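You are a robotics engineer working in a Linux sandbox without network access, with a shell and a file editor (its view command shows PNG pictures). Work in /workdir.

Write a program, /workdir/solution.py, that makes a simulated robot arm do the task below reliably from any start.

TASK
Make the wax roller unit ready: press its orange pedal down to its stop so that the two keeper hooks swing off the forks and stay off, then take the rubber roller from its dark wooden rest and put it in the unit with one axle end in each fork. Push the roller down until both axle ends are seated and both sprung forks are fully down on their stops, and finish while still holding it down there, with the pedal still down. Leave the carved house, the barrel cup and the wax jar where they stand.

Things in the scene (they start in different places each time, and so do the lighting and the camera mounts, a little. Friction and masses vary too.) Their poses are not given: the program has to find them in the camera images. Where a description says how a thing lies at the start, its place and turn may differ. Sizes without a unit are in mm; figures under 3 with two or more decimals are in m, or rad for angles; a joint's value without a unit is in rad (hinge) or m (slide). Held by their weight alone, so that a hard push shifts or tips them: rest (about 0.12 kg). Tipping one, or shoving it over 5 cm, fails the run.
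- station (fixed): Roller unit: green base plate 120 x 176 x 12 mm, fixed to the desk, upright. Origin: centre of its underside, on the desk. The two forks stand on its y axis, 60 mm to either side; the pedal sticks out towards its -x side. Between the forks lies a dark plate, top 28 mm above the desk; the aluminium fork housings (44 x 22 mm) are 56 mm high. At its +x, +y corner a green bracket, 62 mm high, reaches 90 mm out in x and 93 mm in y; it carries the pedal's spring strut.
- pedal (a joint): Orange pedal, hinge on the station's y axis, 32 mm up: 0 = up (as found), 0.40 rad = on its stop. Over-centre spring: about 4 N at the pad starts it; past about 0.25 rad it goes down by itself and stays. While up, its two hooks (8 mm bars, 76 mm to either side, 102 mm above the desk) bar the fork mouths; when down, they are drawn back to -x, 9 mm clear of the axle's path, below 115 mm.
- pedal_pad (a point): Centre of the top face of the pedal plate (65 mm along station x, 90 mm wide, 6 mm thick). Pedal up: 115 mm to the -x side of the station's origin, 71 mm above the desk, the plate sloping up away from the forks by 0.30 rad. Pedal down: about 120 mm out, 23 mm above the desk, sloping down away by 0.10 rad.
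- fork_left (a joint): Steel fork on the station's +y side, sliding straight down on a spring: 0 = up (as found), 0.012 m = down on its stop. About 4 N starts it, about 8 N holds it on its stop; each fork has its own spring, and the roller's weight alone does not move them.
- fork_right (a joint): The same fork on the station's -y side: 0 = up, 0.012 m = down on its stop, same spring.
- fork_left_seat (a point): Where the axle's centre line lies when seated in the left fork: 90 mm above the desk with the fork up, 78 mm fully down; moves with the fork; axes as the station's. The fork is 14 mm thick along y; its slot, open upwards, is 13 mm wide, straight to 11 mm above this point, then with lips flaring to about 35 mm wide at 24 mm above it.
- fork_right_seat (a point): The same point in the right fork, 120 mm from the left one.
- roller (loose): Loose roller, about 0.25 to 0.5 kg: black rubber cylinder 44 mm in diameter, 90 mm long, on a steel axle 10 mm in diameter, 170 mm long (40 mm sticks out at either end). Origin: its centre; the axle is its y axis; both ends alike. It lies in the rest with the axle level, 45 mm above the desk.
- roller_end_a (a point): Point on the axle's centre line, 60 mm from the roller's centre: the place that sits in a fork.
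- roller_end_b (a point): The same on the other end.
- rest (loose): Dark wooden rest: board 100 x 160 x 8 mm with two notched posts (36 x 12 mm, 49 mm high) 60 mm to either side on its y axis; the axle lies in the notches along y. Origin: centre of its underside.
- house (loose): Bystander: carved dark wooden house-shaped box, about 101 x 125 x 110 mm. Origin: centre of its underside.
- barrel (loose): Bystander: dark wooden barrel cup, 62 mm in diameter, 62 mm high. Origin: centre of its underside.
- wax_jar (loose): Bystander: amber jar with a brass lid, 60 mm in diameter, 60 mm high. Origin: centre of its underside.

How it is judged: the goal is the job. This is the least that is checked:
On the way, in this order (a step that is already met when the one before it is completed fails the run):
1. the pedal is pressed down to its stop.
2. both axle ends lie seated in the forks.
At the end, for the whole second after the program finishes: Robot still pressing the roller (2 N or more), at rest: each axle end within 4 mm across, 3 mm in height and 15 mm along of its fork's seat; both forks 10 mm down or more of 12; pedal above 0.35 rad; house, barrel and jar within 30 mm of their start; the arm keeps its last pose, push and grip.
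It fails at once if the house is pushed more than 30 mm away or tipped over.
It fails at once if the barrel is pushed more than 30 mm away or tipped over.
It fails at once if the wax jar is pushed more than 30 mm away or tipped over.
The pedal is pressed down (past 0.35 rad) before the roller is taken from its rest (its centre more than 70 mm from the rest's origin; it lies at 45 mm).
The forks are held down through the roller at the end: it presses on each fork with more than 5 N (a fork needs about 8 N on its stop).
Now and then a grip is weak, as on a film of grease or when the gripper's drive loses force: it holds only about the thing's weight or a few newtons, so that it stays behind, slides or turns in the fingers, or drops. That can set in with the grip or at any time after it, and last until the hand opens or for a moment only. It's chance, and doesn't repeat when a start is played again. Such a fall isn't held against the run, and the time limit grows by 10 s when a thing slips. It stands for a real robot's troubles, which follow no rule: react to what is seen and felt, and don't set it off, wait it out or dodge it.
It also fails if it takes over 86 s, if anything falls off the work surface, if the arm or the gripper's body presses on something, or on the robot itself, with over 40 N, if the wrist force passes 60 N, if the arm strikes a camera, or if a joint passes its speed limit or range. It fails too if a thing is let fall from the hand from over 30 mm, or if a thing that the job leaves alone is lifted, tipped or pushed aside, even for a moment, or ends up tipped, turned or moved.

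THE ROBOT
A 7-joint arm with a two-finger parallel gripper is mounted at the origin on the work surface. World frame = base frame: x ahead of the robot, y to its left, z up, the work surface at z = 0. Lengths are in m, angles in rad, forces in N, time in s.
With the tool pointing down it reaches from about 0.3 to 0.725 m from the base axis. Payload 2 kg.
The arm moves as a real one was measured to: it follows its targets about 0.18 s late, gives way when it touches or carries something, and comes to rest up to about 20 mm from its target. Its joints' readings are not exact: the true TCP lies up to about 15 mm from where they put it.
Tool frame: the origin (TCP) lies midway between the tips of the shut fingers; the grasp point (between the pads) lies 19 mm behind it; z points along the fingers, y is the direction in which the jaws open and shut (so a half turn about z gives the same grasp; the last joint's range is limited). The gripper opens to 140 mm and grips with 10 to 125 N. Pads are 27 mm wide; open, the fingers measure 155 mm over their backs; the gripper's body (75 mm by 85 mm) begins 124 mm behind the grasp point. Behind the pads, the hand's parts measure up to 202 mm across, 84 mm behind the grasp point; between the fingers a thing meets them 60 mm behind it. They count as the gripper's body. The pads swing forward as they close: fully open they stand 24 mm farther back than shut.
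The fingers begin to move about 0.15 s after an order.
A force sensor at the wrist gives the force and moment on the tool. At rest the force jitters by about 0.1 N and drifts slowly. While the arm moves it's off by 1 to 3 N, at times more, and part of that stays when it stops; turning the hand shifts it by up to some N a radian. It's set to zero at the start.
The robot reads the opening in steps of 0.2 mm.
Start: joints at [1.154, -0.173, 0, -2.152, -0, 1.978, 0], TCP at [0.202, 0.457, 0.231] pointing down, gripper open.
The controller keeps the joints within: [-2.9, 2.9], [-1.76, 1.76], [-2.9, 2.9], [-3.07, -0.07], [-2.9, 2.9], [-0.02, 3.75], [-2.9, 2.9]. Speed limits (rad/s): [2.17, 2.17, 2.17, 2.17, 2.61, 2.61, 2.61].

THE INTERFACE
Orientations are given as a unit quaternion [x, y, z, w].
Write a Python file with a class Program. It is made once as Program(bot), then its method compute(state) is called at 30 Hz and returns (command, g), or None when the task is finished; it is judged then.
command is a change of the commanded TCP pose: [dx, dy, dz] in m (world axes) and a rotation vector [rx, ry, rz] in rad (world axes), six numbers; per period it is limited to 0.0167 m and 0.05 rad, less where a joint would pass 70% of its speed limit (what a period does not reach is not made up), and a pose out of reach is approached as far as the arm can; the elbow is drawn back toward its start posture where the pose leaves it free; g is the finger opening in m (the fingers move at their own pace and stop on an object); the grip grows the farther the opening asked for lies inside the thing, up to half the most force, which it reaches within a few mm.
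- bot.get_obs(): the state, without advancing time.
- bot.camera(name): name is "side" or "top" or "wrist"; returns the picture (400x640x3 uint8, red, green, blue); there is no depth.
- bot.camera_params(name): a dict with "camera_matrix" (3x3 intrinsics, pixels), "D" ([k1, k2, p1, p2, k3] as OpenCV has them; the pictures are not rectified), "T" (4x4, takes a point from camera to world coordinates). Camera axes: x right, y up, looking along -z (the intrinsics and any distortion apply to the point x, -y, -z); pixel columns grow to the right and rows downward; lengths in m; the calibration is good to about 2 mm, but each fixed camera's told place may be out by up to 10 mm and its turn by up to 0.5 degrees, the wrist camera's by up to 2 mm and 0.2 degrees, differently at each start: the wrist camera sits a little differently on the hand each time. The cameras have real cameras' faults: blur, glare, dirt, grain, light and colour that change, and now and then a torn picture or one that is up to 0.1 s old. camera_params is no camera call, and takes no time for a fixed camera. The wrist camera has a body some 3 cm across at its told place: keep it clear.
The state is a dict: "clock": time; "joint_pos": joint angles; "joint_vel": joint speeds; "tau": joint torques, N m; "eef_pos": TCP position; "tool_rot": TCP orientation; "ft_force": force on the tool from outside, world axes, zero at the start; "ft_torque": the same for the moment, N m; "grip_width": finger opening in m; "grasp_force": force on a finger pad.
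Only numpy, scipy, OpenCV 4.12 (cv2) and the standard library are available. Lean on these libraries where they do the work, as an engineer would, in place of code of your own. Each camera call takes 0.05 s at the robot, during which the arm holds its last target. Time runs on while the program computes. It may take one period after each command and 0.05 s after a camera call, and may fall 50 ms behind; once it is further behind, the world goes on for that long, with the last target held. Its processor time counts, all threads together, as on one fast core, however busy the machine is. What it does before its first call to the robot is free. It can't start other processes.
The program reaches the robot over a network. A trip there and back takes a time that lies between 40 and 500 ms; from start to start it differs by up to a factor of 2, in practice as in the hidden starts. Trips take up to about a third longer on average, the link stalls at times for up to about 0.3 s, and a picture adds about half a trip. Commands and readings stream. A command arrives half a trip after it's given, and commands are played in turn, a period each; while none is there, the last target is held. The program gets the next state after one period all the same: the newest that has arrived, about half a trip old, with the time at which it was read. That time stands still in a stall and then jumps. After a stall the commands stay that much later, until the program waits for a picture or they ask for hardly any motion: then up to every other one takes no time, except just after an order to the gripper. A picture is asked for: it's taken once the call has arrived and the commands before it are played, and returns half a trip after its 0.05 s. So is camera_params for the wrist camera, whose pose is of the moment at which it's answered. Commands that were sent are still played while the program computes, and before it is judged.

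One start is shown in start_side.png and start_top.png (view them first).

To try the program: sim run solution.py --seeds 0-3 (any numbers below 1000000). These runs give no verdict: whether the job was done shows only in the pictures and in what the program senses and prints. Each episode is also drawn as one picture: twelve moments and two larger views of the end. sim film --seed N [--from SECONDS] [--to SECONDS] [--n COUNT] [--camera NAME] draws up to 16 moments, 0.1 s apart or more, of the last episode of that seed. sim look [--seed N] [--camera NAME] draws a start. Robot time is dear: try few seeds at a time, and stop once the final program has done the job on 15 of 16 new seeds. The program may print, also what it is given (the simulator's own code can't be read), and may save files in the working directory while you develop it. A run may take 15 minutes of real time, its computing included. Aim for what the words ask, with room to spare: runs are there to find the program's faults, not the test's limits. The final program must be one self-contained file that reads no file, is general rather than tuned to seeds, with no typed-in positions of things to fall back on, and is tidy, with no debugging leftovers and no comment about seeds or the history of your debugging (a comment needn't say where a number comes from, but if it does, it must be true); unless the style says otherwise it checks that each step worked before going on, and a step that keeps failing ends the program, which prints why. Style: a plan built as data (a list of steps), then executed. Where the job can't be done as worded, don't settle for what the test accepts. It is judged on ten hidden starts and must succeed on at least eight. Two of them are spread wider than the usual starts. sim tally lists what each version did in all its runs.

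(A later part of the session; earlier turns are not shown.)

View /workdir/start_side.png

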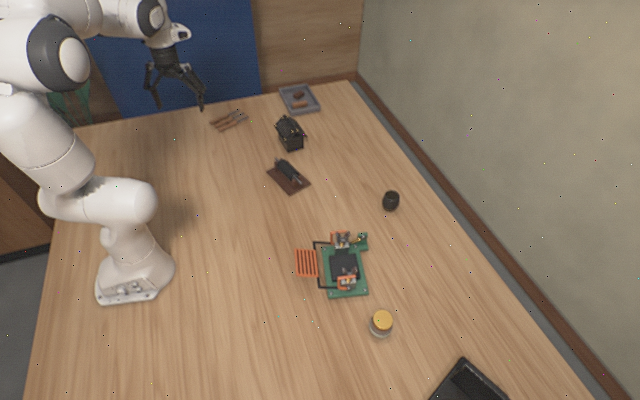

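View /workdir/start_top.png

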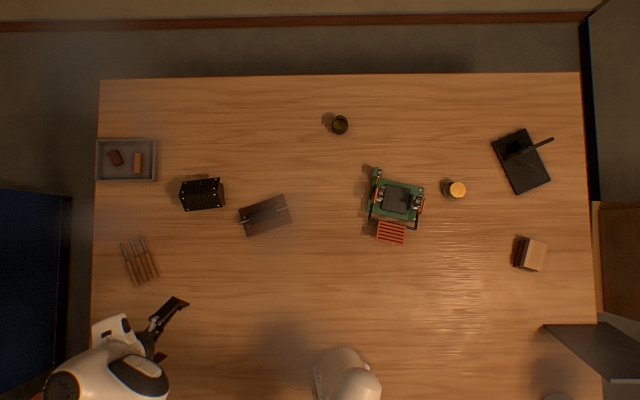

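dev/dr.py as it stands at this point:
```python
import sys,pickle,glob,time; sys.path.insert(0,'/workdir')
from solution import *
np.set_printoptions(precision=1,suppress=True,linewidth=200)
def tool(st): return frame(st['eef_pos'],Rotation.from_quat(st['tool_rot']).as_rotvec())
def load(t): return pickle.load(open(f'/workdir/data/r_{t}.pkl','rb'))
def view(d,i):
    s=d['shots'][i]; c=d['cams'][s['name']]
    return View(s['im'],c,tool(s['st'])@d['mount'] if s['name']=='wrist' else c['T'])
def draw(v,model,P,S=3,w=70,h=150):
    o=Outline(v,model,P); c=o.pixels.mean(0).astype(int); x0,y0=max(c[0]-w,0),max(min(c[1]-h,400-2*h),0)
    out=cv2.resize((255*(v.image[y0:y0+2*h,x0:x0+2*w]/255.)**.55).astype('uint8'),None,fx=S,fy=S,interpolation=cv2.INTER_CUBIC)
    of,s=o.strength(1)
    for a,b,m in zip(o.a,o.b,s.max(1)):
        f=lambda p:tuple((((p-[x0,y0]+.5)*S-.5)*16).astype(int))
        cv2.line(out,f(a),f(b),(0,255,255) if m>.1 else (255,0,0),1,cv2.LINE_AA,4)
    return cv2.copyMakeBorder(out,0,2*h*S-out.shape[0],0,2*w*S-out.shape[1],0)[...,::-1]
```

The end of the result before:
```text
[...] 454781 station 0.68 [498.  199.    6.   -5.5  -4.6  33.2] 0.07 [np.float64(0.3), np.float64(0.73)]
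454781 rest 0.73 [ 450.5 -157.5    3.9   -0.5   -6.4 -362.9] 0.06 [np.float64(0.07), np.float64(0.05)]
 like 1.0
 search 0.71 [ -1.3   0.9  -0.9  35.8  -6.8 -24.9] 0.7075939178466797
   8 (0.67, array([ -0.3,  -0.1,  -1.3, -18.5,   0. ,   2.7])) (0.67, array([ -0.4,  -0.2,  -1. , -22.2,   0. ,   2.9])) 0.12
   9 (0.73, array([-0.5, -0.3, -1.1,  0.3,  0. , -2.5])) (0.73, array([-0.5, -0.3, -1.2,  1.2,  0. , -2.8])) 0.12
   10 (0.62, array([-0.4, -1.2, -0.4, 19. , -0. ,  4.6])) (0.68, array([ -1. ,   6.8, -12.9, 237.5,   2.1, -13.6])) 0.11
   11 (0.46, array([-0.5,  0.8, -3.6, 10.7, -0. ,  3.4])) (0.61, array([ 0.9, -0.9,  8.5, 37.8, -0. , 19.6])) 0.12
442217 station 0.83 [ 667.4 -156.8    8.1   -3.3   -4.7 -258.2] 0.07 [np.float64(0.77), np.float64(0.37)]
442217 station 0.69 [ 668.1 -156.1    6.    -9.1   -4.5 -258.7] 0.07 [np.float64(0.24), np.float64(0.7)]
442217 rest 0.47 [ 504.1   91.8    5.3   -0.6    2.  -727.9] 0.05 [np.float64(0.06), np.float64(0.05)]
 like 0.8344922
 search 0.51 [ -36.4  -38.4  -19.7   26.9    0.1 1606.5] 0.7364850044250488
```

```bash
cd /workdir/dev; cat > t5.py <<'E'
from dr import *
d=load(442217); v=view(d,6); g=d['shots'][6]['rest']; print(gap(np.eye(4),g)*1e3)
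ims=[draw(v,rest_edges,g,w=90)]
for p in turned(g,np.linspace(-.15,.15,7)): s,q=align(v,rest_edges,[p],.045); print(round(s,2),gap(np.eye(4),q)*1e3)
s,q=align(v,rest_edges,turned(g,np.linspace(-.15,.15,7)),.045); ims.append(draw(v,rest_edges,q,w=90))
s,q=fit_upright(v,rest_edges,g,.045); ims.append(draw(v,rest_edges,q,w=90))
cv2.imwrite('/workdir/m.png',np.hstack(ims))
for gam in (1,1.5,2.2):
  out=[]
  for t in (427281,454781,442217):
    d=load(t)
    for i,model,k in ((2,partial(station_edges,angle=0),'station'),(4,partial(station_edges,angle=.4),'station'),(6,rest_edges,'rest')):
        v=view(d,i); v.image=(255*(v.image/255)**gam).astype(np.float32); s,r=fit_upright(v,model,d['shots'][i][k],.045); out.append((s*100,r[2,3]*1e3))
  print(gam,np.array(out).T)
E
python3 t5.py
```

View /workdir/m.png

```text
[ 506.9  100.     0.     0.     0.  -798.1]
0.27 [ 513.4   94.     0.     0.     0.  -948.1]
0.3 [ 510.    96.1    0.     0.     0.  -898.1]
0.33 [ 508.    98.7    0.     0.     0.  -848.1]
0.39 [ 506.8   90.5    0.     0.     0.  -798.1]
0.49 [ 504.8   92.8    0.     0.     0.  -748.1]
0.44 [ 511.8  100.4    0.     0.     0.  -698.1]
0.38 [ 513.1   99.6    0.     0.     0.  -648.1]
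1 [[78.3 62.8 59.  67.4 68.1 72.5 83.5 68.6 47.2]
 [ 8.3  7.2  6.6  9.9  6.   3.9  8.1  6.   5.3]]
1.5 [[73.2 61.2 50.  71.3 70.2 57.3 87.9 77.8 48.6]
 [ 8.3  6.9  8.4 11.6  6.3  5.8  8.7  6.9  5.9]]
2.2 [[67.4 69.1 53.2 61.9 74.7 54.6 77.4 71.5 63.7]
 [ 8.7  4.7 19.1 11.5  6.6  8.4  9.7  8.   7.1]]
```

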